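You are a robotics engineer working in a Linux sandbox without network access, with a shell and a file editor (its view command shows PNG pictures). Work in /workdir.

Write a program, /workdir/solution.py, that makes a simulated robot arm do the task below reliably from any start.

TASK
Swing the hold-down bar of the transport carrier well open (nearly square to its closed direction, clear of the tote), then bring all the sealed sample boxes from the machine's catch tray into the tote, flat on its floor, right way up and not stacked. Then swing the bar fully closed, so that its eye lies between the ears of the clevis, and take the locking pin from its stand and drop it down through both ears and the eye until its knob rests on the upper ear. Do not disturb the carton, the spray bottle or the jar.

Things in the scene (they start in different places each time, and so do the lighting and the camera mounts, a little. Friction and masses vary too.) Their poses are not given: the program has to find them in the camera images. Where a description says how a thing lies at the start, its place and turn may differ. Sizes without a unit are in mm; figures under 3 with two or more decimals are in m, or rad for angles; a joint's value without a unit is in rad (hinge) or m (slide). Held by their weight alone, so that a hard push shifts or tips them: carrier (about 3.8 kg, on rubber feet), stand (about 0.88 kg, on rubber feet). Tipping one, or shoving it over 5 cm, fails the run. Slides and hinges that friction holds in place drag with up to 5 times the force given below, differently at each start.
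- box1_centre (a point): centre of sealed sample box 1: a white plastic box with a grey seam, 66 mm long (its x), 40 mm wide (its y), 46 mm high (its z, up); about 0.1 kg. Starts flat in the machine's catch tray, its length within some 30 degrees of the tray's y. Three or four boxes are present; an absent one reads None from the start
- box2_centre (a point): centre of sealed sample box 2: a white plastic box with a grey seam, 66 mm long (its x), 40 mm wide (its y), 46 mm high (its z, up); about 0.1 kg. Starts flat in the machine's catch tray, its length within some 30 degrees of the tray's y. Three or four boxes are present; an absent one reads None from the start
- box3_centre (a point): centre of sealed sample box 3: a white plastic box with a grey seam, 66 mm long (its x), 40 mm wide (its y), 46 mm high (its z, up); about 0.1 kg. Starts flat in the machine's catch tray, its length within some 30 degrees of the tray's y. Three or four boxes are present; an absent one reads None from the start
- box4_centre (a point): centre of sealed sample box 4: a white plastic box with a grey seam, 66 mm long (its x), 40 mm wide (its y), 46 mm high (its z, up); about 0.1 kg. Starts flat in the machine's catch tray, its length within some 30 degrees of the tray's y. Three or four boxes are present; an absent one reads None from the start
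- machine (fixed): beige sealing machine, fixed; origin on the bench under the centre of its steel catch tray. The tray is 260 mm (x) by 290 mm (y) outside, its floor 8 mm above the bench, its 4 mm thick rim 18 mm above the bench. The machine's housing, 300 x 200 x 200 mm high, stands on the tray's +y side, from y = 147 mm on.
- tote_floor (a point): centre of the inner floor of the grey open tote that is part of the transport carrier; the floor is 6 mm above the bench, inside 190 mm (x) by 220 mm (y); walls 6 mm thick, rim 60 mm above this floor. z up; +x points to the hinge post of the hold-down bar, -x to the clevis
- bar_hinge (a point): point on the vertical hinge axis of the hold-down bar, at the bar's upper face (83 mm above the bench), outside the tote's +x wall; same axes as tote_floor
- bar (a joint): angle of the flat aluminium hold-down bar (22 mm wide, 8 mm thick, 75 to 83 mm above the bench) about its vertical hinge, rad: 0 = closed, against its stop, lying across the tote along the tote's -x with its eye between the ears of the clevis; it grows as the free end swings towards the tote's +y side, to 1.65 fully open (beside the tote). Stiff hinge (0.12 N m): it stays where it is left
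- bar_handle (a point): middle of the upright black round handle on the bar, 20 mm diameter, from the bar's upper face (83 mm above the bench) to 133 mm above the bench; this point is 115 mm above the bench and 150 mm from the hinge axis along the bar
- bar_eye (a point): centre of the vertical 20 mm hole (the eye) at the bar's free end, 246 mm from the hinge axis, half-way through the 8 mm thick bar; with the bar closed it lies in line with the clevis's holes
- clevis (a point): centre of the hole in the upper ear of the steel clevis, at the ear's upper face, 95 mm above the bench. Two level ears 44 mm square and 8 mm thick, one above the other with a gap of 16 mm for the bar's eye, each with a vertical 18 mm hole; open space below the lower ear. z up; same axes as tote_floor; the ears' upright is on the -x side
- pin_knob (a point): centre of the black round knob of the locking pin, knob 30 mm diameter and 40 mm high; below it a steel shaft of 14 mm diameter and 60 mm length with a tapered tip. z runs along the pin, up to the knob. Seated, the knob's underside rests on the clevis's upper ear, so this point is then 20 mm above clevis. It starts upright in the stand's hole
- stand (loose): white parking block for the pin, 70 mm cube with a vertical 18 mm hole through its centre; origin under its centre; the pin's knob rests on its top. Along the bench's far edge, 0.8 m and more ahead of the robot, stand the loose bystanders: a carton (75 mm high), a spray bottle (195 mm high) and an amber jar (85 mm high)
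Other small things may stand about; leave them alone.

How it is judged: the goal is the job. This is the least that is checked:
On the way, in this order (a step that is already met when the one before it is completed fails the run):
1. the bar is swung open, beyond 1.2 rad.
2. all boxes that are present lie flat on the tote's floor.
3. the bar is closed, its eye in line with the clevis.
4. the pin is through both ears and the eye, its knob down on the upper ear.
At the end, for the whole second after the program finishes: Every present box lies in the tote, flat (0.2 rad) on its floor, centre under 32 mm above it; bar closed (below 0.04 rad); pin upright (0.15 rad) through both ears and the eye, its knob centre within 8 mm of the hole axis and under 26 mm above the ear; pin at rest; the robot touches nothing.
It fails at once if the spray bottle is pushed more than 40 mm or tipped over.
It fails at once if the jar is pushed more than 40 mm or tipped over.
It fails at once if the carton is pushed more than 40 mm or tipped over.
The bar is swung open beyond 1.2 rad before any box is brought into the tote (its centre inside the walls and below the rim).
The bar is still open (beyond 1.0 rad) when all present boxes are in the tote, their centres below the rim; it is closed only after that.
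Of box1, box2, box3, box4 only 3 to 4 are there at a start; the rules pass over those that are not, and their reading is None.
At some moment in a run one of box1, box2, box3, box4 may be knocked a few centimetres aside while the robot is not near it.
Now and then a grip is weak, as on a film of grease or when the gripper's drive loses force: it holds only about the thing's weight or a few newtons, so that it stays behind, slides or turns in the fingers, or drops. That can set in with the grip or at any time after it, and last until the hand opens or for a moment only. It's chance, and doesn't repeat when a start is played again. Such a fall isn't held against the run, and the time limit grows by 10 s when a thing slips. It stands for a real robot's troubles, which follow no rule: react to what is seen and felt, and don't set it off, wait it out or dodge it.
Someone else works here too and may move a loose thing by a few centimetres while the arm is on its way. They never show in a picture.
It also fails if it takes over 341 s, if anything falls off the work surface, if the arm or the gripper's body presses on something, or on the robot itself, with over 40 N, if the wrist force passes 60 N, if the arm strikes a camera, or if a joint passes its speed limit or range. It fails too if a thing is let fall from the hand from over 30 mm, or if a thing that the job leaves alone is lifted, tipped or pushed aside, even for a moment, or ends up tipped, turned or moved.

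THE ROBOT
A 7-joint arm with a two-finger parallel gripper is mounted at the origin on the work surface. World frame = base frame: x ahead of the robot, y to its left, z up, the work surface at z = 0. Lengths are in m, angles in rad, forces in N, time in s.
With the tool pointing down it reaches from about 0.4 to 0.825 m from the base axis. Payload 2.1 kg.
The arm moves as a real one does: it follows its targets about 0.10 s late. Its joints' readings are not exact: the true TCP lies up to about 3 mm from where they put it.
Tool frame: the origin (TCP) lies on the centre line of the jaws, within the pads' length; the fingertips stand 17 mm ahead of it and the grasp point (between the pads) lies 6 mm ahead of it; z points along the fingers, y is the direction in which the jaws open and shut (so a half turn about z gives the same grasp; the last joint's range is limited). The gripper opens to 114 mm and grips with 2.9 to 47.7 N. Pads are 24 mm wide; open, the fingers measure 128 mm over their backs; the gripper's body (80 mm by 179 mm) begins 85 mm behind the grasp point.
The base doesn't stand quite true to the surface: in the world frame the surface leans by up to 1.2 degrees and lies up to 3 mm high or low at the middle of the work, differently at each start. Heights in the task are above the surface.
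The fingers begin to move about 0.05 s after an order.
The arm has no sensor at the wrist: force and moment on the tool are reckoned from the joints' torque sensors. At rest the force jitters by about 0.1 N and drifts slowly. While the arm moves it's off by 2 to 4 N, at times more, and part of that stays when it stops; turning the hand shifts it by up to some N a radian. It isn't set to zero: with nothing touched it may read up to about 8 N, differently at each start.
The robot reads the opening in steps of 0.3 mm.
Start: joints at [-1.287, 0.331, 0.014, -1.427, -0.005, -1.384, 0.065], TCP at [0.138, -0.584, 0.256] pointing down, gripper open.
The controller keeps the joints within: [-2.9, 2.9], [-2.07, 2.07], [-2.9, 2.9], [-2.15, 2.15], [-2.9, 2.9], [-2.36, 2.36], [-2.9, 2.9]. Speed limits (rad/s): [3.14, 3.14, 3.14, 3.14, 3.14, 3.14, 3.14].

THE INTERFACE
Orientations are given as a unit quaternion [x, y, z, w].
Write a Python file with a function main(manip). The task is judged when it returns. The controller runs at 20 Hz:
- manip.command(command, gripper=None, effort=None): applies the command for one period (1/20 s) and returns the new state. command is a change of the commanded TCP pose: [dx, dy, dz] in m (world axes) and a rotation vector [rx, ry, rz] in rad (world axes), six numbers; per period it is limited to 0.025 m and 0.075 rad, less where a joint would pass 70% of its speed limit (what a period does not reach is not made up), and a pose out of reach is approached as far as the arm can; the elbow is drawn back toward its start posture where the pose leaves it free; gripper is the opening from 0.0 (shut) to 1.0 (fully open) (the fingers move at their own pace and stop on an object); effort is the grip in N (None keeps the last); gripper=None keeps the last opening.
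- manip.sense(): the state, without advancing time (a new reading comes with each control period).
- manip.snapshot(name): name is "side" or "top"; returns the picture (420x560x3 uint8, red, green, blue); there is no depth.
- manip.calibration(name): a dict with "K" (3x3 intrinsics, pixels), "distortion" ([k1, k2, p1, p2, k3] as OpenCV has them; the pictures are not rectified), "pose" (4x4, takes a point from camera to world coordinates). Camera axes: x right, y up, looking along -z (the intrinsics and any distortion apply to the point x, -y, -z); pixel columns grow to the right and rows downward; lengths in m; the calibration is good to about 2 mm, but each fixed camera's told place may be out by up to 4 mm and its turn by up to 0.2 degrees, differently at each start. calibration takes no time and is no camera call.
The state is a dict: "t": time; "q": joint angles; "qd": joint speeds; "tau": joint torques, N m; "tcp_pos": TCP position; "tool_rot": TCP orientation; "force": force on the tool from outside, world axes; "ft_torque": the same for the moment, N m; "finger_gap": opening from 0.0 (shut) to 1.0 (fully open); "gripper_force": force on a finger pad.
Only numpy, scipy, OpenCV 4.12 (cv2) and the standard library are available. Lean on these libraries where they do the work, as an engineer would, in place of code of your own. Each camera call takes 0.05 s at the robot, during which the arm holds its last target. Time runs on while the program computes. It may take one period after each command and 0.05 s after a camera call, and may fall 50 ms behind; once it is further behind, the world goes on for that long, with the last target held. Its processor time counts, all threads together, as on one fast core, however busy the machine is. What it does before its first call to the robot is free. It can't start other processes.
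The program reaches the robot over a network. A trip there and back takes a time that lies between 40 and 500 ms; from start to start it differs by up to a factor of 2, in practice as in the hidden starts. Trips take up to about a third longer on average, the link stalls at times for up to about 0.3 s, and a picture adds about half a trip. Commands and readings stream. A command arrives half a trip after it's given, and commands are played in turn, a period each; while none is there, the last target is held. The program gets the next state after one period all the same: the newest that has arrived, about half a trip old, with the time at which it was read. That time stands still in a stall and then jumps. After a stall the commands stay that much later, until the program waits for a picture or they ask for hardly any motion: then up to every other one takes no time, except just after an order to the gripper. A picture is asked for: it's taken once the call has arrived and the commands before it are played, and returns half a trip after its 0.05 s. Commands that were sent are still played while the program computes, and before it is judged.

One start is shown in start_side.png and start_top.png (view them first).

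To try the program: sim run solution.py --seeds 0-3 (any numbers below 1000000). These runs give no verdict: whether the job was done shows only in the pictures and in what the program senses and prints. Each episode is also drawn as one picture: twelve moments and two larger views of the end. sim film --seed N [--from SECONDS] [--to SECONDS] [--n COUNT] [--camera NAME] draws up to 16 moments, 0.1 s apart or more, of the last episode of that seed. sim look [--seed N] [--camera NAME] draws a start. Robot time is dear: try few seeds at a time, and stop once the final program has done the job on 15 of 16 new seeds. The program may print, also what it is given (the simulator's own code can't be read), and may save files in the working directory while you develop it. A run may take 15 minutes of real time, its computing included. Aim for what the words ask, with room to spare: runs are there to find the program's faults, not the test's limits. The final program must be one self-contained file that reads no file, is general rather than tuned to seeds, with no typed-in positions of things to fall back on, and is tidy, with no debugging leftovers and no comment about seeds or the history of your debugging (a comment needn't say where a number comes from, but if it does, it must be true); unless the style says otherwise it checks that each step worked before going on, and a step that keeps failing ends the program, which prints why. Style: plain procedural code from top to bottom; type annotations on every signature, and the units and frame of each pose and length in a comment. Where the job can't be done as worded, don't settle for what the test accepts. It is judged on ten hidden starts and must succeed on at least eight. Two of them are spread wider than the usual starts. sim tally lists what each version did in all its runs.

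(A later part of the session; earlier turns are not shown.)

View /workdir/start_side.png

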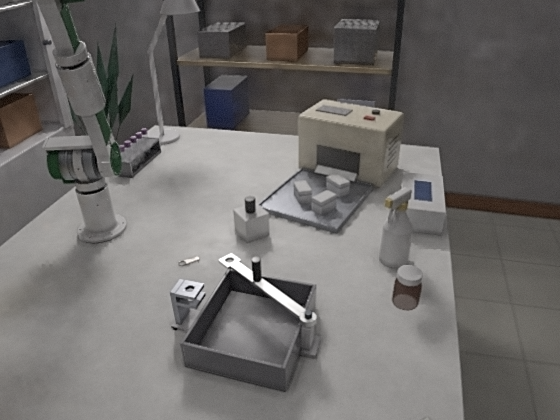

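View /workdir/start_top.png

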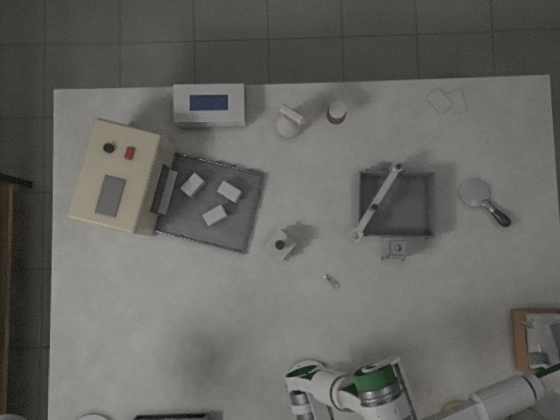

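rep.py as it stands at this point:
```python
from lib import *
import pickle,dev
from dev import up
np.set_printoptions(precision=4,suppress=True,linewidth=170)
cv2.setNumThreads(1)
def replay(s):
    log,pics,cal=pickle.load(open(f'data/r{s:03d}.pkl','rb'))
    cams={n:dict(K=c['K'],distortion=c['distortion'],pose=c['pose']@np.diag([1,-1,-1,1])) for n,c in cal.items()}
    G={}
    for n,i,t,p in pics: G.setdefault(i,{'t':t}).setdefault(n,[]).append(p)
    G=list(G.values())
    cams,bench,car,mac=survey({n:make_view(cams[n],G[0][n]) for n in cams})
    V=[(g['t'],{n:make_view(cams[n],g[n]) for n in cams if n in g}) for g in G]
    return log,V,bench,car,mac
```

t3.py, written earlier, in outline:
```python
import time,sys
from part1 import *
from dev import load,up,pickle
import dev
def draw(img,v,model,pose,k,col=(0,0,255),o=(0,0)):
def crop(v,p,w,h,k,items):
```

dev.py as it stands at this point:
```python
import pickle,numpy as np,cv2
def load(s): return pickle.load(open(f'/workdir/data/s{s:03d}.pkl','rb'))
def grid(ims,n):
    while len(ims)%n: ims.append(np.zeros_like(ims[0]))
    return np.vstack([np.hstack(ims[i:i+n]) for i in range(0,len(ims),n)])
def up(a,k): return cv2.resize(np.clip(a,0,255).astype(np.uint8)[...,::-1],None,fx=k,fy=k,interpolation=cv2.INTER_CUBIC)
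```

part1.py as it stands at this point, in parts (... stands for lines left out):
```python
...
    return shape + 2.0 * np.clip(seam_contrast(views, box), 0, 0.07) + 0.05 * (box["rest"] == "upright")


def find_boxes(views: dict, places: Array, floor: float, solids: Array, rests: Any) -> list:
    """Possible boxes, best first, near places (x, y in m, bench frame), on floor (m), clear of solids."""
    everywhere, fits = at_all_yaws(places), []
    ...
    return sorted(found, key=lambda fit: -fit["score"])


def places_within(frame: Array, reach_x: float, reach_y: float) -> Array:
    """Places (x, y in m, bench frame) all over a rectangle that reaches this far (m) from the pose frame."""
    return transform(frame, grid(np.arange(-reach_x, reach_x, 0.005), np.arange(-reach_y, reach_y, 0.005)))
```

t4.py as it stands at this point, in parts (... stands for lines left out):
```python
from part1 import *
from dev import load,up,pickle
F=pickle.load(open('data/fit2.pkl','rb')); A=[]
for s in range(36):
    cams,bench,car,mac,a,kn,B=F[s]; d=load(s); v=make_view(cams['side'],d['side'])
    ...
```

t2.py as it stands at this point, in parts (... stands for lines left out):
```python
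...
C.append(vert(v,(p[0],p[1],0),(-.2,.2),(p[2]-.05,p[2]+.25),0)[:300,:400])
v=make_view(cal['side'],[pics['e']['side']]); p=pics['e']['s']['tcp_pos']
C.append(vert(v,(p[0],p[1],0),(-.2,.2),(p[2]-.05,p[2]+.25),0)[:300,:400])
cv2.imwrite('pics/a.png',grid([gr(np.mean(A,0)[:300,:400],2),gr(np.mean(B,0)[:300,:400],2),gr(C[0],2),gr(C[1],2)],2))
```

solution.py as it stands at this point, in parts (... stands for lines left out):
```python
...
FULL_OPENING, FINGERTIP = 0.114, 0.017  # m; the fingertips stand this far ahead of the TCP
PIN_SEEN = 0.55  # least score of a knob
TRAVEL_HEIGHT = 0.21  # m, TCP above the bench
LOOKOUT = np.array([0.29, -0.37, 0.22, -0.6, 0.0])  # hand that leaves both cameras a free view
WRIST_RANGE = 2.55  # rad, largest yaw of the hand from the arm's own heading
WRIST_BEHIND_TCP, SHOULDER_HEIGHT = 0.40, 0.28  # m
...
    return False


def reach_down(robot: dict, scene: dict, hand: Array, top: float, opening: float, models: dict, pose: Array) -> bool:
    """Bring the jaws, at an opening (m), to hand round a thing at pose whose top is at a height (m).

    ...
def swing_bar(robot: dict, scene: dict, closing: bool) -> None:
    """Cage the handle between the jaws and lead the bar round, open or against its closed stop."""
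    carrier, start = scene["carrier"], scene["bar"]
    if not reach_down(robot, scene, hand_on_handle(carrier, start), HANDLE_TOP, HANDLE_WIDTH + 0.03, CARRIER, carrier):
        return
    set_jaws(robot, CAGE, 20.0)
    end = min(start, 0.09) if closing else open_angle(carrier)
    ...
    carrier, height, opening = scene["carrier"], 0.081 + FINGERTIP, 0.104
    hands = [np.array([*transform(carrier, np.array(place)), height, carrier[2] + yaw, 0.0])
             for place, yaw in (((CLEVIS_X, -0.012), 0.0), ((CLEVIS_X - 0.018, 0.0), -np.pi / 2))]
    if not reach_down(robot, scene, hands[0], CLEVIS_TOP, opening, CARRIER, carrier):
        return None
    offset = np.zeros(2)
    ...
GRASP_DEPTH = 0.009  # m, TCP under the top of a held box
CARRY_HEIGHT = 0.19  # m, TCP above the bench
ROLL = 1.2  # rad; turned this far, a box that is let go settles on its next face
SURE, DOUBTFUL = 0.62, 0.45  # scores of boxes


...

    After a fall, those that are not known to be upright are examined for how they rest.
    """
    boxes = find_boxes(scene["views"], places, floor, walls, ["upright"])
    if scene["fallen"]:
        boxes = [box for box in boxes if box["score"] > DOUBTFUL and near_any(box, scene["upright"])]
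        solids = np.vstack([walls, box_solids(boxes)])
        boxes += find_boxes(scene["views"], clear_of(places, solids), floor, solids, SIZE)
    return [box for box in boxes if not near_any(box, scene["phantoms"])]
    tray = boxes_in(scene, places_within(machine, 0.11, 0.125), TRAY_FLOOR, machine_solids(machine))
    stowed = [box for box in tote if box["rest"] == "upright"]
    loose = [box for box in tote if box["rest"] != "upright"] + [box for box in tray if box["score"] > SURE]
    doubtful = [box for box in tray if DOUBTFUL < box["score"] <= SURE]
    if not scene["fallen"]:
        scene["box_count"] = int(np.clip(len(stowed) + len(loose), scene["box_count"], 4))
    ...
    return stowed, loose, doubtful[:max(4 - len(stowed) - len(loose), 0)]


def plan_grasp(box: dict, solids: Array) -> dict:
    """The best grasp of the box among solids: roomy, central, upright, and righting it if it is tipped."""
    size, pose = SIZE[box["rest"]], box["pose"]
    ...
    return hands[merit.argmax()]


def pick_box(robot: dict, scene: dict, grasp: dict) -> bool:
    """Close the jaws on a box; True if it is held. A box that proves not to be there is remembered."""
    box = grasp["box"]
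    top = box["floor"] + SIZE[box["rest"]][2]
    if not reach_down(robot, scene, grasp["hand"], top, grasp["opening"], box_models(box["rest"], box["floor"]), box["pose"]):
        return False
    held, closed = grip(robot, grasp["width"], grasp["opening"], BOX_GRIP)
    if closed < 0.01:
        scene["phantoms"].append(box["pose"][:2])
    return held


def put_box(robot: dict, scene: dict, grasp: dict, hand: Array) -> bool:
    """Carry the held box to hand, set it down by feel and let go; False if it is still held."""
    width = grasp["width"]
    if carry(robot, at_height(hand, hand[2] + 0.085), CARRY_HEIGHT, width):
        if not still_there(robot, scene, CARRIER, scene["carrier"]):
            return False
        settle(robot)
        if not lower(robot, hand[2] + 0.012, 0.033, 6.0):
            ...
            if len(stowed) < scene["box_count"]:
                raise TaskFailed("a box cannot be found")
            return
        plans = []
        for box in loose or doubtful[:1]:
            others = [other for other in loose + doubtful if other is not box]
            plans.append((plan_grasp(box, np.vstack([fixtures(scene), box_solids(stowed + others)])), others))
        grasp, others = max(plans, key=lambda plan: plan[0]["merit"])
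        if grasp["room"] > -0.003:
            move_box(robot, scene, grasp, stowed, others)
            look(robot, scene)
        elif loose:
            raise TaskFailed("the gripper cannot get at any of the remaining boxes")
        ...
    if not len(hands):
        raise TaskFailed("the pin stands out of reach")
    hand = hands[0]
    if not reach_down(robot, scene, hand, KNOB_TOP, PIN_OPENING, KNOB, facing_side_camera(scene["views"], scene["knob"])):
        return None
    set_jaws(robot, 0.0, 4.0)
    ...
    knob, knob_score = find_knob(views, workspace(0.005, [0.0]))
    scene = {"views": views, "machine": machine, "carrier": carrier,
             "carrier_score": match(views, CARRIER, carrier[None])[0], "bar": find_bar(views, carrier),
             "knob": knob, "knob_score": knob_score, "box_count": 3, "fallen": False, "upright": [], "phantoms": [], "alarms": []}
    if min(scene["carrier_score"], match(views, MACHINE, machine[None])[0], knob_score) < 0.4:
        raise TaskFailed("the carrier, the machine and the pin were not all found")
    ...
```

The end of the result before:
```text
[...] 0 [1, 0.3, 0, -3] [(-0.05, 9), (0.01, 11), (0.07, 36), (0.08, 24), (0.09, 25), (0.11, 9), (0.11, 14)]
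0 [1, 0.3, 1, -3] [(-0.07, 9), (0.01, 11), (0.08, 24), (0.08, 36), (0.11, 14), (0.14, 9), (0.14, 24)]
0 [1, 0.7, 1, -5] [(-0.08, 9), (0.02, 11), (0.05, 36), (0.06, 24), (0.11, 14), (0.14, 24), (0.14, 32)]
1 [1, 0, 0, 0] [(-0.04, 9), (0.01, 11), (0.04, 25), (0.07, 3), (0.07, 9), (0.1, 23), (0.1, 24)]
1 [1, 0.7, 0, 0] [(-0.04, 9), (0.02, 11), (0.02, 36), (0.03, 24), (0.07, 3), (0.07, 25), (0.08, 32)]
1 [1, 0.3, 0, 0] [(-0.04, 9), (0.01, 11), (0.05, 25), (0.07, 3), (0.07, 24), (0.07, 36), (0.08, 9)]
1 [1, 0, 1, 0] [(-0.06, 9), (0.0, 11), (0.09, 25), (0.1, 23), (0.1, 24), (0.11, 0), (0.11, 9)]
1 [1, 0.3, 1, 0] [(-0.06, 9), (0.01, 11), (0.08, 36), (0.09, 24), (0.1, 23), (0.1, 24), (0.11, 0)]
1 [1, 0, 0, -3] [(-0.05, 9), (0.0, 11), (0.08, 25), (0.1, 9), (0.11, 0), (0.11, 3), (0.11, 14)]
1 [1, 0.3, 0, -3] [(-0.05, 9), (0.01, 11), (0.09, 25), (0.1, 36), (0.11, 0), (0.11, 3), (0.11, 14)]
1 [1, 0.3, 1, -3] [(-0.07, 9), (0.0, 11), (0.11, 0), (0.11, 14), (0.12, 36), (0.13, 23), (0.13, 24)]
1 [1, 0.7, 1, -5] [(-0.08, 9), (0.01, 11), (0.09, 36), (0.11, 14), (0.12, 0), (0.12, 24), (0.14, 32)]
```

```bash
cd /workdir; python3 - <<'E'
s=open('part1.py').read()
def rep(a,b):
    global s
    assert s.count(a)==1,a
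    s=s.replace(a,b)
def cut(a,b,new):
    global s
    i=s.index(a); j=s.index(b,i) if b else len(s)
    s=s[:i]+new+s[j:]
cut('def find_boxes','def places_within','''def same_box_pose(first: Array, second: Array) -> bool:
    """Whether two poses of a box are the same but for small errors or half a turn."""
    return bool(np.linalg.norm(first[:2] - second[:2]) < 0.008 and abs(np.sin(first[2] - second[2])) < 0.25)


def find_boxes(scene: dict, places: Array, floor: float, solids: Array, rests: Any) -> list:
    """Possible boxes, best first, near places (x, y in m, bench frame), on floor (m), clear of solids.

    Poses that the fingers have disproved are left out, so that the next best fit gets its turn.
    """
    views, everywhere, fits = scene["views"], at_all_yaws(places), []
    for rest in rests:
        models = box_models(rest, floor)
        poses = everywhere[np.argsort(-match(views, {"top": models["top"]}, everywhere, BLURRED))[:8000]]
        poses = poses[clearance(transform(poses, outline(np.subtract(SIZE[rest], 0.008), floor, 6)), solids) > 0]
        for pose, edges in search(views, models, models, poses, 20, 0.08):
            if any(same_box_pose(pose, wrong) for wrong in scene["disproved"]):
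                continue
            box = max(({"pose": pose + [0, 0, flip], "floor": floor, "rest": rest} for flip in (0, np.pi)),
                      key=lambda option: seam_contrast(views, option))
            box["score"] = edges + 0.7 * np.clip(top_contrast(views, box), 0, 0.25)
            fits.append((edges + (3 * rest_merit(views, box) if len(rests) > 1 else 0), box))
    found = []
    for _, box in sorted(fits, key=lambda fit: -fit[0]):
        if not any(boxes_overlap(box, other) for other in found):
            found.append(box)
    return sorted(found, key=lambda box: -box["score"])


''')
open('part1.py','w').write(s)
E
cat part1.py part2.py > lib.py; python3 - <<'E'
from rep import *
from t3 import crop
from dev import load
F=pickle.load(open('data/fit2.pkl','rb')); ims=[]
for s in(9,11,25,24):
    cams,bench,car,mac,a,kn,B=F[s]; d=load(s); v={n:make_view(cams[n],d[n]) for n in cams}
    B=find_boxes(dict(views=v,disproved=[]),places_within(mac,.11,.125),TRAY_FLOOR,machine_solids(mac),['upright']); print(s,[round(b['score'],2) for b in B])
    ims+=[crop(v[n],[*mac[:2],.03],110,100,4,[(box_models('upright',TRAY_FLOOR,False)[n],b['pose'],(0,0,255)) for b in B[:4]]) for n in v]
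cv2.imwrite('pics/a.png',dev.grid(ims,4))
E
```

View /workdir/pics/a.png

```text
9 [np.float64(0.83), np.float64(0.76), np.float64(0.76), np.float64(0.64), np.float64(0.35)]
11 [np.float64(0.82), np.float64(0.8), np.float64(0.76), np.float64(0.53)]
25 [np.float64(0.86), np.float64(0.82), np.float64(0.73), np.float64(0.56), np.float64(0.34)]
24 [np.float64(0.84), np.float64(0.83), np.float64(0.66), np.float64(0.64), np.float64(0.43)]
```

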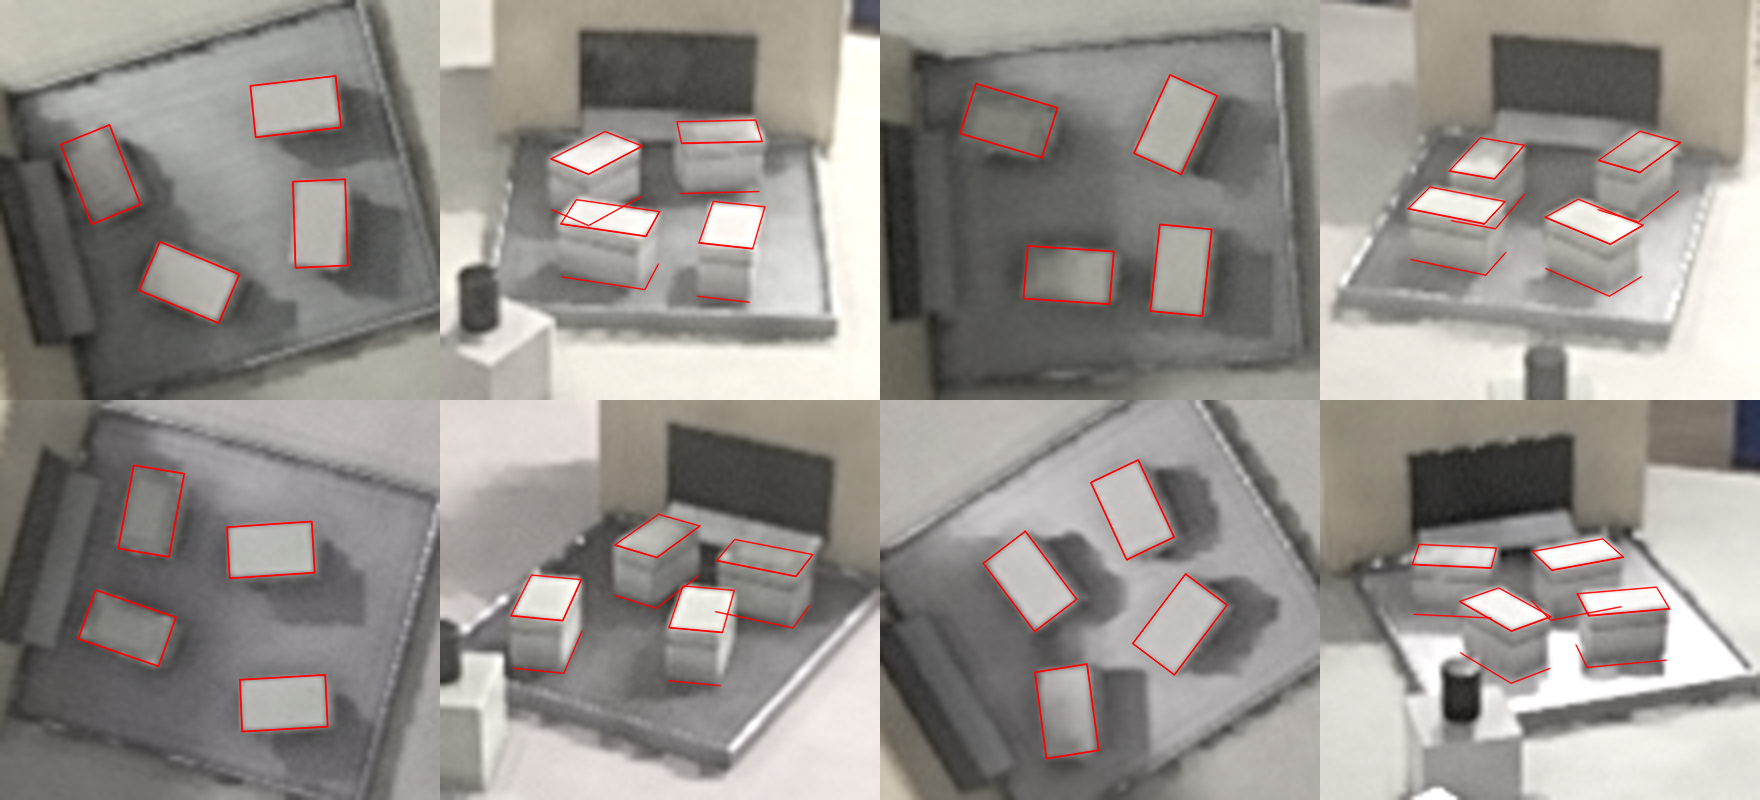

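```bash
cd /workdir; python3 - <<'E'
s=open('part1.py').read()
def rep(a,b):
    global s
    assert s.count(a)==1,a
    s=s.replace(a,b)
def cut(a,b,new):
    global s
    i=s.index(a); j=s.index(b,i) if b else len(s)
    s=s[:i]+new+s[j:]
cut('def same_box_pose','def find_boxes','''def misses_at(scene: dict, pose: Array) -> int:
    """How often a grasp has failed on a box seen at about this pose."""
    return sum(np.linalg.norm(pose[:2] - miss[:2]) < 0.008 and abs(np.sin(pose[2] - miss[2])) < 0.25
               for miss in scene["misses"])


''')
rep('''Poses that the fingers have disproved are left out''','''Poses at which two grasps have failed are left out''')
rep('''any(same_box_pose(pose, wrong) for wrong in scene["disproved"])''','''misses_at(scene, pose) >= 2''')
open('part1.py','w').write(s)
s=open('part2.py').read()
s=s.replace('find_boxes(scene["views"], ','find_boxes(scene, ')
rep('[0.29, -0.37, 0.22, -0.6, 0.0]','[0.26, -0.39, 0.22, -0.6, 0.0]')
rep('0.62, 0.45','0.62, 0.43')
cut('def reach_down','def grip','''def hover(robot: dict, scene: dict, hand: Array, top: float, opening: float, models: dict, pose: Array) -> bool:
    """Bring the jaws, at an opening (m), to just above hand and a thing at pose with its top at a height (m).

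    False if the thing has been moved since the last look.
    """
    travel(robot, at_height(hand, top + FINGERTIP + 0.045), opening)
    if not still_there(robot, scene, models, pose):
        report(robot, "what the hand came for is no longer where it was seen")
        return False
    settle(robot)
    move(robot, at_height(hand, top + FINGERTIP + 0.013 + 0.012 * abs(hand[4])), 0.12)
    return True


def reach_down(robot: dict, hand: Array) -> bool:
    """Lower the empty hand to hand; False if a finger meets something."""
    if lower(robot, hand[2], 0.025, 7.0, empty=True):
        report(robot, "a finger met something on the way down")
        return False
    return True


''')
rep('''    if not reach_down(robot, scene, hand_on_handle(carrier, start), HANDLE_TOP, HANDLE_WIDTH + 0.03, CARRIER, carrier):
''','''    hand = hand_on_handle(carrier, start)
    if not (hover(robot, scene, hand, HANDLE_TOP, HANDLE_WIDTH + 0.03, CARRIER, carrier) and reach_down(robot, hand)):
''')
rep('''    if not reach_down(robot, scene, hands[0], CLEVIS_TOP, opening, CARRIER, carrier):''','''    if not (hover(robot, scene, hands[0], CLEVIS_TOP, opening, CARRIER, carrier) and reach_down(robot, hands[0])):''')
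rep('''    if not reach_down(robot, scene, hand, KNOB_TOP, PIN_OPENING, KNOB, facing_side_camera(scene["views"], scene["knob"])):''','''    seen = facing_side_camera(scene["views"], scene["knob"])
    if not (hover(robot, scene, hand, KNOB_TOP, PIN_OPENING, KNOB, seen) and reach_down(robot, hand)):''')
cut('def pick_box','def put_box','''def pick_box(robot: dict, scene: dict, grasp: dict) -> bool:
    """Close the jaws on a box; True if it is held. Misses, and boxes that are not there, are remembered."""
    box, hand = grasp["box"], grasp["hand"]
    top, models = box["floor"] + SIZE[box["rest"]][2], box_models(box["rest"], box["floor"])
    if not hover(robot, scene, hand, top, grasp["opening"], models, box["pose"]):
        return False
    if reach_down(robot, hand):
        held, closed = grip(robot, grasp["width"], grasp["opening"], BOX_GRIP)
        if held:
            return True
        if closed < 0.01:
            scene["phantoms"].append(box["pose"][:2])
            return False
    scene["misses"].append(box["pose"])
    return False


''')
cut('''    doubtful = [box for box in tray if DOUBTFUL''','def plan_grasp','''    faint = [box for box in tray if box["score"] <= SURE]
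    likely = sum(box["score"] > DOUBTFUL for box in faint)
    if not scene["fallen"]:
        scene["box_count"] = int(np.clip(len(stowed) + len(loose), scene["box_count"], 4))
    missing = scene["box_count"] - len(stowed) - len(loose)
    if missing > 0 and (scene["fallen"] or not likely):
        loose += find_strays(scene, loose)[:missing]
    seen = len(stowed) + len(loose)
    doubtful = sorted(faint, key=lambda box: -box["score"])[:max(likely, scene["box_count"] - seen)] if seen < 4 else []
    if missing <= 0 and all(box["rest"] == "upright" for box in loose):
        scene.update(fallen=False, upright=[box["pose"][:2] for box in stowed + loose + doubtful])
    return stowed, loose, doubtful


''')
cut('''        plans = []
        for box in loose or''','''        print("   grasp"''','''        plans = []
        for box in loose or doubtful[:1]:
            others = [other for other in loose + doubtful if other is not box]
            grasp = plan_grasp(box, np.vstack([fixtures(scene), box_solids(stowed + others)]))
            trust = 0.02 * box["score"] - 0.006 * misses_at(scene, box["pose"])
            plans.append((grasp["room"] > LEAST_ROOM, grasp["merit"] + trust, grasp, others))
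        possible, _, grasp, others = max(plans, key=lambda plan: plan[:2])
''')
rep('''        if grasp["room"] > -0.003:''','''        if possible:''')
rep('''SURE, DOUBTFUL =''','''LEAST_ROOM = -0.003  # m; the room is reckoned with margins, and the way down is felt
SURE, DOUBTFUL =''')
rep('''"phantoms": [],''','''"phantoms": [], "misses": [],''')
rep('''    best = merit.argmax(); print''','''    best = merit.argmax(); print''')
open('part2.py','w').write(s)
E
cat part1.py part2.py | grep -v '#DBG' > solution.py; cat part1.py part2.py > lib.py; awk 'length>120' solution.py | wc -l; cat solution.py | sed -n '/^# ---.* finding things/,$p' | head -560
```

```text
12
# ---------------------------------------------------------------- finding things

def find_carrier(views: dict) -> Array:
    """Pose of the carrier in the top view."""
    top = {"top": views["top"]}
    poses = workspace(0.011, np.arange(-0.8, 0.81, 0.115))
    return search(top, TOTE_OUTLINE, CARRIER, poses, 6, 0.03)[0][0]


def find_machine(views: dict) -> Array:
    """Pose of the machine in the top view, among the poses that put its housing on beige."""
    top = {"top": views["top"]}
    rgb = cv2.GaussianBlur(views["top"]["rgb"], (0, 0), 1)
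    warmth = (rgb[..., 0] - rgb[..., 2]) / (rgb.mean(2) + 15)
    beige = np.clip((warmth - np.median(warmth[100:-100, 100:-100])) / 0.12, 0, 1)
    lid = grid(np.linspace(-0.14, 0.14, 4), np.linspace(0.157, 0.337, 3), [0.2])
    poses = workspace(0.01, np.arange(-1.0, 1.01, 0.07))
    cover = np.concatenate([sample(beige, project(views["top"], transform(part, lid))).mean(1)
                            for part in np.array_split(poses, 20)])
    return search(top, MACHINE, MACHINE, poses[np.argsort(-cover)[:5000]], 6, 0.02)[0][0]


def measure_edges(view: dict, model: Array, pose: Array) -> tuple:
    """The model's visible edges: midpoints (m, own frame), where they are seen (px), normals, weights."""
    ends, left, seen = edge_pixels(view, model, pose[None])
    shifts = np.linspace(-2, 2, 33)
    strength = edge_strength(view[SHARP], model, ends + shifts[:, None, None, None] * left[:, :, None], left)
    best = (strength * (1 - 0.08 * shifts[:, None] ** 2)).argmax(0)
    middles = (model[:, :3] + model[:, 3:6]) / 2
    pixels = project(view, transform(pose, middles)) + shifts[best, None] * left[0]
    return middles, pixels, left[0], strength.max(0) * seen[0]


def survey(views: dict) -> tuple[dict, Array, Array, Array]:
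    """Fit the bench's lean and the cameras' errors, within their tolerances, to carrier and machine.

    Takes views posed in the world frame. Returns the cameras posed in the bench frame, the 4x4
    matrix from bench to world, and the poses of the carrier and of the machine.
    """
    starts = [find_carrier(views), find_machine(views)]
    sightings = []
    for thing, models in enumerate((CARRIER, MACHINE)):
        near = starts[thing] + grid(np.arange(-0.021, 0.022, 0.003), np.arange(-0.036, 0.037, 0.004), [-0.04, 0, 0.04])
        side_pose = search({"side": views["side"]}, models, models, near, 2, 0.015)[0][0]
        for name, pose in (("top", starts[thing]), ("side", side_pose)):
            sightings.append((name, thing, *measure_edges(views[name], models[name], pose)))
    middle = rigid(np.array([*(starts[0][:2] + starts[1][:2]) / 2, 0, 0, 0, 0]))
    spread = np.array(([0.0025] * 3 + [0.002] * 3) * 2 + [0.002, 0.01, 0.01])

    def unpack(values: Array) -> tuple[dict, Array, Array]:
        errors = values[:15] * spread
        bench = middle @ rigid(np.array([0, 0, *errors[12:], 0])) @ np.linalg.inv(middle)
        cameras = {name: {"K": views[name]["K"], "distortion": views[name]["distortion"],
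                          "pose": np.linalg.inv(bench) @ views[name]["pose"] @ rigid(errors[6 * i:6 * i + 6])}
                   for i, name in enumerate(("top", "side"))}
        return cameras, bench, starts + values[15:].reshape(2, 3) * 0.01

    def residuals(values: Array) -> Array:
        cameras, _, poses = unpack(values)
        parts = [values[:15]]
        for name, thing, middles, pixels, normals, weights in sightings:
            miss = ((project(cameras[name], transform(poses[thing], middles)) - pixels) * normals).sum(1)
            parts.append(1.5 * weights * miss / (1 + miss ** 2) ** 0.25)
        return np.concatenate(parts)

    cameras, bench, poses = unpack(least_squares(residuals, np.zeros(21), max_nfev=30).x)
    return cameras, bench, poses[0], poses[1]


def find_bar(views: dict, carrier: Array) -> float:
    """Hinge angle of the bar, rad."""
    angles = np.arange(-0.05, 1.72, 0.005)
    handles = facing_side_camera(views, handle_place(carrier, angles))
    return float(angles[(match(views, BAR, bar_pose(carrier, angles)) + match(views, HANDLE, handles)).argmax()])


def find_knob(views: dict, places: Array) -> tuple[Array, float]:
    """Best place (x, y in m, bench frame) among places for the knob on its stand, and its score."""
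    pose, score = search(views, KNOB, KNOB, facing_side_camera(views, places), 5, 0.0)[0]
    return pose[:2], score


def boxes_overlap(first: dict, second: dict) -> bool:
    """Whether the two boxes would reach well into each other."""
    shapes = [(tuple(1000 * box["pose"][:2]), tuple(1000 * np.array(SIZE[box["rest"]][:2]) - 10), np.degrees(box["pose"][2]))
              for box in (first, second)]
    return cv2.rotatedRectangleIntersection(*shapes)[0] != cv2.INTERSECT_NONE


def brightness_at(view: dict, pose: Array, points: Array) -> Array:
    """Log brightness of points (m) in the frame of the thing at pose."""
    return sample(view["brightness"], project(view, transform(pose, points))[None])[0]


def top_contrast(views: dict, box: dict) -> float:
    """How much brighter the box's top is than what lies beside it, on the second weakest side."""
    size = np.array(SIZE[box["rest"]])
    inner, outer = (brightness_at(views["top"], box["pose"], outline(size + grow, box["floor"] + size[2], 6))
                    for grow in (-0.012, 0.012))
    return float(np.sort((inner - outer).reshape(4, 6)[:, 1:5].mean(1))[1])


def seam_contrast(views: dict, box: dict) -> float:
    """How much darker the line where the box's seam should be is than both its borders."""
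    size, lid = np.array(SIZE[box["rest"]]), np.array(LID[box["rest"]])
    centre = np.array([0, 0, box["floor"] + size[2] / 2]) + SEAM * lid
    depths, weights = [], []
    for view in views.values():
        ray = view["pose"][:3, 3] - transform(box["pose"], centre)
        for face in np.vstack([np.eye(3), -np.eye(3)]):
            if face @ lid == 0:
                along = np.cross(face, lid) * size
                points = centre + face * size / 2 + np.outer(np.linspace(-0.35, 0.35, 9), along)
                low, seam, high = (brightness_at(view, box["pose"], points + shift * lid).mean() for shift in (-0.0075, 0, 0.0075))
                facing = transform(box["pose"] * [0, 0, 1], face) @ ray / np.linalg.norm(ray)
                depths.append(min(low, high) - seam)
                weights.append(max(facing - 0.3, 0) * np.linalg.norm(along))
    return float(np.average(depths, weights=weights))


def rest_merit(views: dict, box: dict) -> float:
    """A score for comparing ways in which one box might rest; upright has the benefit of the doubt."""
    shape = match(views, box_models(box["rest"], box["floor"], seam=False), box["pose"][None])[0]
    return shape + 2.0 * np.clip(seam_contrast(views, box), 0, 0.07) + 0.05 * (box["rest"] == "upright")


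def misses_at(scene: dict, pose: Array) -> int:
    """How often a grasp has failed on a box seen at about this pose."""
    return sum(np.linalg.norm(pose[:2] - miss[:2]) < 0.008 and abs(np.sin(pose[2] - miss[2])) < 0.25
               for miss in scene["misses"])


def find_boxes(scene: dict, places: Array, floor: float, solids: Array, rests: Any) -> list:
    """Possible boxes, best first, near places (x, y in m, bench frame), on floor (m), clear of solids.

    Poses at which two grasps have failed are left out, so that the next best fit gets its turn.
    """
    views, everywhere, fits = scene["views"], at_all_yaws(places), []
    for rest in rests:
        models = box_models(rest, floor)
        poses = everywhere[np.argsort(-match(views, {"top": models["top"]}, everywhere, BLURRED))[:8000]]
        poses = poses[clearance(transform(poses, outline(np.subtract(SIZE[rest], 0.008), floor, 6)), solids) > 0]
        for pose, edges in search(views, models, models, poses, 20, 0.08):
            if misses_at(scene, pose) >= 2:
                continue
            box = max(({"pose": pose + [0, 0, flip], "floor": floor, "rest": rest} for flip in (0, np.pi)),
                      key=lambda option: seam_contrast(views, option))
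            box["score"] = edges + 0.7 * np.clip(top_contrast(views, box), 0, 0.25)
            fits.append((edges + (3 * rest_merit(views, box) if len(rests) > 1 else 0), box))
    found = []
    for _, box in sorted(fits, key=lambda fit: -fit[0]):
        if not any(boxes_overlap(box, other) for other in found):
            found.append(box)
    return sorted(found, key=lambda box: -box["score"])


def places_within(frame: Array, reach_x: float, reach_y: float) -> Array:
    """Places (x, y in m, bench frame) all over a rectangle that reaches this far (m) from the pose frame."""
    return transform(frame, grid(np.arange(-reach_x, reach_x, 0.005), np.arange(-reach_y, reach_y, 0.005)))


def changed_places(scene: dict) -> Array:
    """Places (x, y in m, bench frame) about which the top view differs from the earlier one."""
    now, earlier = scene["views"]["top"], scene["earlier_views"]["top"]
    change = cv2.GaussianBlur(now["brightness"] - earlier["brightness"], (0, 0), 1)
    change = cv2.blur((np.abs(change - np.median(change)) > 0.05).astype(np.float32), (21, 21))
    places = workspace(0.005, [0.03])
    return places[sample(change, project(now, places)[None])[0] > 0.2, :2]


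# ---------------------------------------------------------------- the robot
# "robot" is a dict: "manip", the newest "state", the "cameras", "bench" (4x4, bench to world) and
# the commanded "hand" with its world-frame "position" (m) and "rotation".

PERIOD = 0.05  # s
FULL_OPENING, FINGERTIP = 0.114, 0.017  # m; the fingertips stand this far ahead of the TCP
PIN_SEEN = 0.55  # least score of a knob
TRAVEL_HEIGHT = 0.21  # m, TCP above the bench
LOOKOUT = np.array([0.26, -0.39, 0.22, -0.6, 0.0])  # hand that leaves both cameras a free view
WRIST_RANGE = 2.55  # rad, largest yaw of the hand from the arm's own heading
WRIST_BEHIND_TCP, SHOULDER_HEIGHT = 0.40, 0.28  # m
WRIST_REACH = (0.448, 0.86)  # m, least and greatest distance of the wrist from the shoulder
BODY = np.vstack([grid(np.linspace(-0.06, 0.025, 5), np.linspace(-0.09, 0.09, 10), [-0.079]),  # m, tool frame
                  grid([-0.06, -0.02, 0.025], np.linspace(-0.09, 0.09, 5), [-0.115, -0.15, -0.19]),
                  grid([-0.04, 0.04], [-0.04, 0.04], [-0.23, -0.28])])


class TaskFailed(Exception):
    """A step kept failing."""


def report(robot: dict, message: str) -> None:
    """Print a line of progress."""
    print(f"[{robot['state']['t']:5.1f} s] {message}")


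def hand_rotation(hands: Array) -> Rotation:
    """Rotation from the tool frame to the bench frame."""
    return Rotation.from_euler("ZYX", np.stack([hands[..., 3], -hands[..., 4], np.full(hands.shape[:-1], np.pi)], -1))


def hand_points(hands: Array, points: Array) -> Array:
    """Bench-frame places (hands, n, 3) of points (m, tool frame)."""
    return hands[:, None, :3] + np.einsum("hij,pj->hpi", hand_rotation(hands).as_matrix(), points)


def hand_clearance(hands: Array, opening: float, solids: Array) -> Array:
    """Room (m) between solids and the gripper at each of hands, its jaws at an opening (m)."""
    sides = np.outer([-1, 1], [opening / 2, opening / 2 + 0.008]).ravel()
    fingers = grid([-0.012, -0.004, 0.004, 0.012], sides, [FINGERTIP, -0.015, -0.05])
    return np.minimum(clearance(hand_points(hands, fingers), solids), clearance(hand_points(hands, BODY), solids) - 0.004)


def reachable(hands: Array) -> Array:
    """Those of hands that the arm can take, with their yaws wrapped about the arm's heading."""
    heading = np.arctan2(hands[:, 1], hands[:, 0])
    turn = (hands[:, 3] - heading + np.pi) % (2 * np.pi) - np.pi
    wrist = hand_points(hands, np.array([[0, 0, -WRIST_BEHIND_TCP]]))[:, 0] - [0, 0, SHOULDER_HEIGHT]
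    near, far = (np.linalg.norm(wrist + [0, 0, lift], axis=1) for lift in (0, TRAVEL_HEIGHT))
    good = (np.abs(turn) < WRIST_RANGE - np.abs(hands[:, 4])) & (near > WRIST_REACH[0]) & (far < WRIST_REACH[1])
    return np.column_stack([hands[:, :3], heading + turn, hands[:, 4]])[good]


def tcp(robot: dict) -> Array:
    """Measured position of the TCP (m, bench frame)."""
    return (np.linalg.inv(robot["bench"]) @ np.append(robot["state"]["tcp_pos"], 1))[:3]


def gap(robot: dict) -> float:
    """Measured opening of the jaws, m."""
    return robot["state"]["finger_gap"] * FULL_OPENING


def adopt_measured_pose(robot: dict) -> None:
    """Take the pose of the arm, which must be free and at rest, to be the commanded one."""
    robot["state"] = robot["manip"].sense()
    robot["position"] = np.array(robot["state"]["tcp_pos"])
    robot["rotation"] = Rotation.from_quat(robot["state"]["tool_rot"])
    heading = robot["bench"][:3, :3].T @ robot["rotation"].apply([1, 0, 0])
    robot["hand"] = np.array([*tcp(robot), np.arctan2(heading[1], heading[0]), np.arcsin(heading[2])])


def step(robot: dict, hand: Array, opening: float | None = None, effort: float | None = None) -> None:
    """Command a hand, and perhaps an opening (m) and a grip (N), for one period."""
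    position = (robot["bench"] @ np.append(hand[:3], 1))[:3]
    rotation = Rotation.from_matrix(robot["bench"][:3, :3]) * hand_rotation(hand)
    change = [*(position - robot["position"]), *(rotation * robot["rotation"].inv()).as_rotvec()]
    gripper = None if opening is None else float(np.clip(opening / FULL_OPENING, 0, 1))
    state = robot["manip"].command(change, gripper=gripper, effort=effort)
    robot.update(state=state, hand=np.array(hand), position=position, rotation=rotation)


def wait(robot: dict, seconds: float) -> None:
    """Hold still until the readings have advanced by seconds."""
    end = robot["state"]["t"] + seconds
    while robot["state"]["t"] < end:
        step(robot, robot["hand"])


def come_to_rest(robot: dict) -> None:
    """Hold still until the arm has stopped, for two seconds at most."""
    wait(robot, 0.3)
    for _ in range(12):
        before = tcp(robot)
        wait(robot, 0.14)
        if np.linalg.norm(tcp(robot) - before) < 0.0004:
            return


def settle(robot: dict) -> None:
    """Let the arm, which must touch nothing, stop, and make up what its commands fell short by."""
    come_to_rest(robot)
    hand = robot["hand"]
    adopt_measured_pose(robot)
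    if np.linalg.norm(robot["hand"][:3] - hand[:3]) > 0.015:
        raise TaskFailed("the arm cannot reach where it has to go")
    step(robot, hand)


def ramp(duration: float) -> Array:
    """Shares of a move, one per period, that takes duration (s) at full speed and starts and ends softly."""
    speeds = np.convolve(np.ones(max(int(np.ceil(duration / PERIOD)), 1)), np.hanning(9)[1:-1])
    return np.cumsum(speeds) / speeds.sum()


def move(robot: dict, goal: Array, speed: float = 0.35, while_true: Callable[[], bool] = lambda: True) -> bool:
    """Swing the hand round the base to goal at speed (m/s). Stops, with False, when while_true fails."""
    start, end = (np.array([np.hypot(*hand[:2]), np.arctan2(hand[1], hand[0]), *hand[2:]]) for hand in (robot["hand"], goal))
    change = end - start
    length = np.linalg.norm(change[:3] * [1, max(start[0], end[0]), 1])
    duration = max(length / speed, abs(change[3]) / 1.2, abs(change[3] - change[1]) / 1.8, abs(change[4]) / 0.6)
    for share in ramp(duration) if duration > 0.02 else [1.0]:
        radius, heading, *rest = start + share * change
        step(robot, np.array([radius * np.cos(heading), radius * np.sin(heading), *rest]))
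        if not while_true():
            return False
    return True


def at_height(hand: Array, height: float) -> Array:
    """The same hand with its TCP at a height (m above the bench)."""
    return np.array([*hand[:2], height, *hand[3:]])


def way_over(start: Array, goal: Array, height: float) -> list:
    """Hands that lead from start up to a height (m), across with the fingers straight down, and to goal."""
    up, over = at_height(start, height), at_height(goal, height)
    return [up, up * [1, 1, 1, 1, 0], over * [1, 1, 1, 1, 0], over, goal]


def travel(robot: dict, goal: Array, opening: float | None = None) -> None:
    """Move the hand up, over everything and down to goal, taking on an opening (m) once it is up."""
    up, *onward = way_over(robot["hand"], goal, max(TRAVEL_HEIGHT, robot["hand"][2], goal[2]))
    move(robot, up, 0.25)
    step(robot, up, opening)
    for hand in onward:
        move(robot, hand, 0.35 if hand[2] == robot["hand"][2] else 0.25)


def holding(robot: dict, width: float) -> bool:
    """Whether a thing of this width (m) is still between the jaws."""
    return gap(robot) > width - 0.006


def carry(robot: dict, goal: Array, height: float, width: float) -> bool:
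    """Take a held thing of a width (m) to goal by way of a height (m); False as soon as it is lost."""
    return all(move(robot, hand, 0.35 if hand[2] == robot["hand"][2] else 0.18, lambda: holding(robot, width))
               for hand in way_over(robot["hand"], goal, height))


def lower(robot: dict, height: float, speed: float, limit: float, empty: bool = False) -> bool:
    """Feel the way down to a height (m) at speed (m/s); True if stopped early by limit (N).

    The target never leads the arm by more than a little, which bounds the force whatever the link
    does. With an empty hand, any force on a finger counts as contact too.
    """
    wait(robot, 0.25)
    unloaded = robot["state"]["force"][2]
    deadline = robot["state"]["t"] + 3.0 + 2 * (robot["hand"][2] - height) / speed
    while tcp(robot)[2] > height + 0.0007:
        state = robot["state"]
        if state["force"][2] - unloaded > limit or (empty and state["gripper_force"] > 1.0) or state["t"] > deadline:
            step(robot, at_height(robot["hand"], tcp(robot)[2]))
            return True
        lowest = max(height, tcp(robot)[2] - 0.003 - 0.25 * speed, robot["hand"][2] - speed * PERIOD)
        step(robot, at_height(robot["hand"], min(lowest, robot["hand"][2])))
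    return False


def set_jaws(robot: dict, opening: float, effort: float) -> float:
    """Move the jaws towards an opening (m) with a grip (N) until they stop; returns their gap (m)."""
    step(robot, robot["hand"], opening, effort)
    wait(robot, 0.4)
    for _ in range(12):
        before = gap(robot)
        if abs(before - opening) < 0.001:
            break
        wait(robot, 0.12)
        if abs(gap(robot) - before) < 0.0004:
            break
    return gap(robot)


def take_views(robot: dict, names: tuple = ("top", "side"), frames: int = 2) -> dict:
    """Views by camera name, each averaged over some frames."""
    views = {name: make_view(robot["cameras"][name], [robot["manip"].snapshot(name) for _ in range(frames)])
             for name in names}
    step(robot, robot["hand"])
    return views


def look(robot: dict, scene: dict) -> None:
    """Move out of the way, take new views, and bring the carrier, bar and knob in scene up to date."""
    travel(robot, LOOKOUT)
    views = scene["views"] = take_views(robot)
    carrier, score = refine(views, CARRIER, scene["carrier"], 0.002, 0.01)
    if score < 0.8 * scene["carrier_score"]:
        carrier, score = refine(views, CARRIER, find_carrier(views), 0.002, 0.01)
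    if np.abs((carrier - scene["carrier"]) * [1, 1, 0.13]).max() > 0.002:
        report(robot, "the carrier has moved")
        scene.update(carrier=carrier, carrier_score=score)
    scene["bar"] = find_bar(views, scene["carrier"])
    nearby = np.arange(-0.08, 0.08, 0.005)
    knob, scene["knob_score"] = find_knob(views, scene["knob"] + grid(nearby, nearby))
    if scene["knob_score"] > PIN_SEEN:
        scene["knob"] = knob


def still_there(robot: dict, scene: dict, models: dict, pose: Array) -> bool:
    """Whether the side camera shows a thing at pose about as well as it did at the last look.

    A pose that has raised the alarm before and was then confirmed by a look is not doubted again:
    there the hand or its shadow is in the way.
    """
    if any(np.linalg.norm(pose[:2] - place) < 0.005 for place in scene["alarms"]):
        return True
    before = match({"side": scene["views"]["side"]}, models, pose[None])[0]
    now = match(take_views(robot, ("side",), 1), models, pose[None])[0]
    if now > 0.62 * before:
        return True
    scene["alarms"].append(pose[:2])
    return False


def hover(robot: dict, scene: dict, hand: Array, top: float, opening: float, models: dict, pose: Array) -> bool:
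    """Bring the jaws, at an opening (m), to just above hand and a thing at pose with its top at a height (m).

    False if the thing has been moved since the last look.
    """
    travel(robot, at_height(hand, top + FINGERTIP + 0.045), opening)
    if not still_there(robot, scene, models, pose):
        report(robot, "what the hand came for is no longer where it was seen")
        return False
    settle(robot)
    move(robot, at_height(hand, top + FINGERTIP + 0.013 + 0.012 * abs(hand[4])), 0.12)
    return True


def reach_down(robot: dict, hand: Array) -> bool:
    """Lower the empty hand to hand; False if a finger meets something."""
    if lower(robot, hand[2], 0.025, 7.0, empty=True):
        report(robot, "a finger met something on the way down")
        return False
    return True


def grip(robot: dict, width: float, opening: float, effort: float) -> tuple[bool, float]:
    """Grip a thing of a width (m) with an effort (N), or else go back to an opening (m).

    Returns whether it is held, and the gap (m) that the jaws closed to.
    """
    for _ in range(2):
        closed = set_jaws(robot, 0.0, effort)
        force, fits = robot["state"]["gripper_force"], abs(closed - width) < 0.004
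        if fits and force > 0.7 * effort:
            return True, closed
        report(robot, f"no good grip: {force:.0f} N at {closed * 1000:.0f} mm")
        set_jaws(robot, opening, effort)
        if not fits:
            break
    return False, closed


# ---------------------------------------------------------------- the bar

BAR_OPEN = (1.52, 1.57)  # rad, least and greatest angle to open it to
EYE_ARM, EYE_LIMIT = 0.246, 0.73  # m, from hinge to eye; bench x beyond which the eye nears the bystanders
HANDLE_HEIGHT = 0.112 + FINGERTIP  # m, TCP above the bench
CAGE = HANDLE_WIDTH + 0.003  # m, opening in which the handle is free to turn and to slide


def hand_on_handle(carrier: Array, angle: float) -> Array:
    """Hand whose jaws stand before and behind the handle at a hinge angle (rad)."""
    return np.array([*handle_place(carrier, angle), HANDLE_HEIGHT, carrier[2] - angle, 0.0])


def open_angle(carrier: Array) -> float:
    """Angle (rad) to open the bar to: square, or a little less if that keeps it from the bystanders."""
    hinge = bar_pose(carrier, 0.0)
    return float(np.clip(np.pi / 2 + carrier[2] + (EYE_LIMIT - hinge[0]) / EYE_ARM, *BAR_OPEN))


def push_to_stop(robot: dict, carrier: Array, angle: float) -> None:
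    """Push the caged handle slowly on from angle (rad) until the bar is felt to meet its closed stop."""
    drags = []
    while angle > -0.07:
        drags.append(robot["state"]["gripper_force"])
        if angle < 0.03 and drags[-1] > np.median(drags) + 4.0:
            break
        angle -= 0.003
        step(robot, hand_on_handle(carrier, angle))


def swing_bar(robot: dict, scene: dict, closing: bool) -> None:
    """Cage the handle between the jaws and lead the bar round, open or against its closed stop."""
    carrier, start = scene["carrier"], scene["bar"]
    hand = hand_on_handle(carrier, start)
    if not (hover(robot, scene, hand, HANDLE_TOP, HANDLE_WIDTH + 0.03, CARRIER, carrier) and reach_down(robot, hand)):
        return
    set_jaws(robot, CAGE, 20.0)
    end = min(start, 0.09) if closing else open_angle(carrier)
    for share in ramp(abs(end - start) / 0.55):
        step(robot, hand_on_handle(carrier, start + share * (end - start)))
        if robot["state"]["gripper_force"] > 15.0:
            report(robot, "the bar is blocked")
            break
    else:
        come_to_rest(robot)
        if closing:
            push_to_stop(robot, carrier, end)
    set_jaws(robot, HANDLE_WIDTH + 0.025, 20.0)


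def bring_bar(robot: dict, scene: dict, closing: bool) -> None:
    """Swing the bar until the cameras show it closed, or well open."""
    for _ in range(4):
        swing_bar(robot, scene, closing)
        look(robot, scene)
        report(robot, f"the bar stands at {scene['bar']:.2f} rad")
        if (scene["bar"] < 0.025) if closing else (scene["bar"] > BAR_OPEN[0] - 0.06):
            return
    raise TaskFailed(f"the bar would not {'close' if closing else 'open'}")


# ---------------------------------------------------------------- from the cameras to the arm

EAR_HALF = 0.022  # m, from the clevis's hole to the free sides of its ears


def touch_clevis(robot: dict, scene: dict) -> Array | None:
    """Offset (x, y in m, carrier frame) of the clevis as felt from the clevis as seen, or None.

    With the hand off centre, the jaws close gently until one finger rests on the ears' +y side,
    and after a quarter turn on their +x side.
    """
    carrier, height, opening = scene["carrier"], 0.081 + FINGERTIP, 0.104
    hands = [np.array([*transform(carrier, np.array(place)), height, carrier[2] + yaw, 0.0])
             for place, yaw in (((CLEVIS_X, -0.012), 0.0), ((CLEVIS_X - 0.018, 0.0), -np.pi / 2))]
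    if not (hover(robot, scene, hands[0], CLEVIS_TOP, opening, CARRIER, carrier) and reach_down(robot, hands[0])):
        return None
    offset = np.zeros(2)
    for hand, axis in zip(hands, (1, 0)):
        move(robot, hand, 0.1)
        set_jaws(robot, 0.0, 3.0)
        offset[axis] = to_local(carrier, tcp(robot))[axis] + gap(robot) / 2 - EAR_HALF - (CLEVIS_X, 0)[axis]
        set_jaws(robot, opening, 3.0)
    return offset if np.abs(offset).max() < 0.012 else None


def align_with_clevis(robot: dict, scene: dict) -> None:
    """Shift the bench frame so that the arm reaches the clevis exactly where the cameras see it."""
    for _ in range(3):
        offset = touch_clevis(robot, scene)
        if offset is not None:
            shift = transform(scene["carrier"] * [0, 0, 1], offset)
            robot["bench"] = robot["bench"] @ rigid(np.array([*shift, 0, 0, 0, 0]))
            robot["hand"][:2] -= shift
            report(robot, f"felt the clevis {np.round(offset * 1000, 1)} mm from where it was seen")
            return
        look(robot, scene)
    raise TaskFailed("the clevis could not be felt where it was seen")


# ---------------------------------------------------------------- the boxes

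# A "grasp" is a dict: the "box", the "hand", the "width" held and the "opening" on the way down (m),
# the "roll" (rad, change of pitch that rights the box, or 0), the "room" it leaves (m) and a "merit".

BOX_GRIP = 20.0  # N
GRASP_DEPTH = 0.009  # m, TCP under the top of a held box
CARRY_HEIGHT = 0.19  # m, TCP above the bench
ROLL = 1.2  # rad; turned this far, a box that is let go settles on its next face
LEAST_ROOM = -0.003  # m; the room is reckoned with margins, and the way down is felt
SURE, DOUBTFUL = 0.62, 0.43  # scores of boxes


def near_any(box: dict, places: list) -> bool:
    """Whether the box lies at one of the places (x, y in m, bench frame)."""
    return any(np.linalg.norm(box["pose"][:2] - place) < 0.01 for place in places)
```

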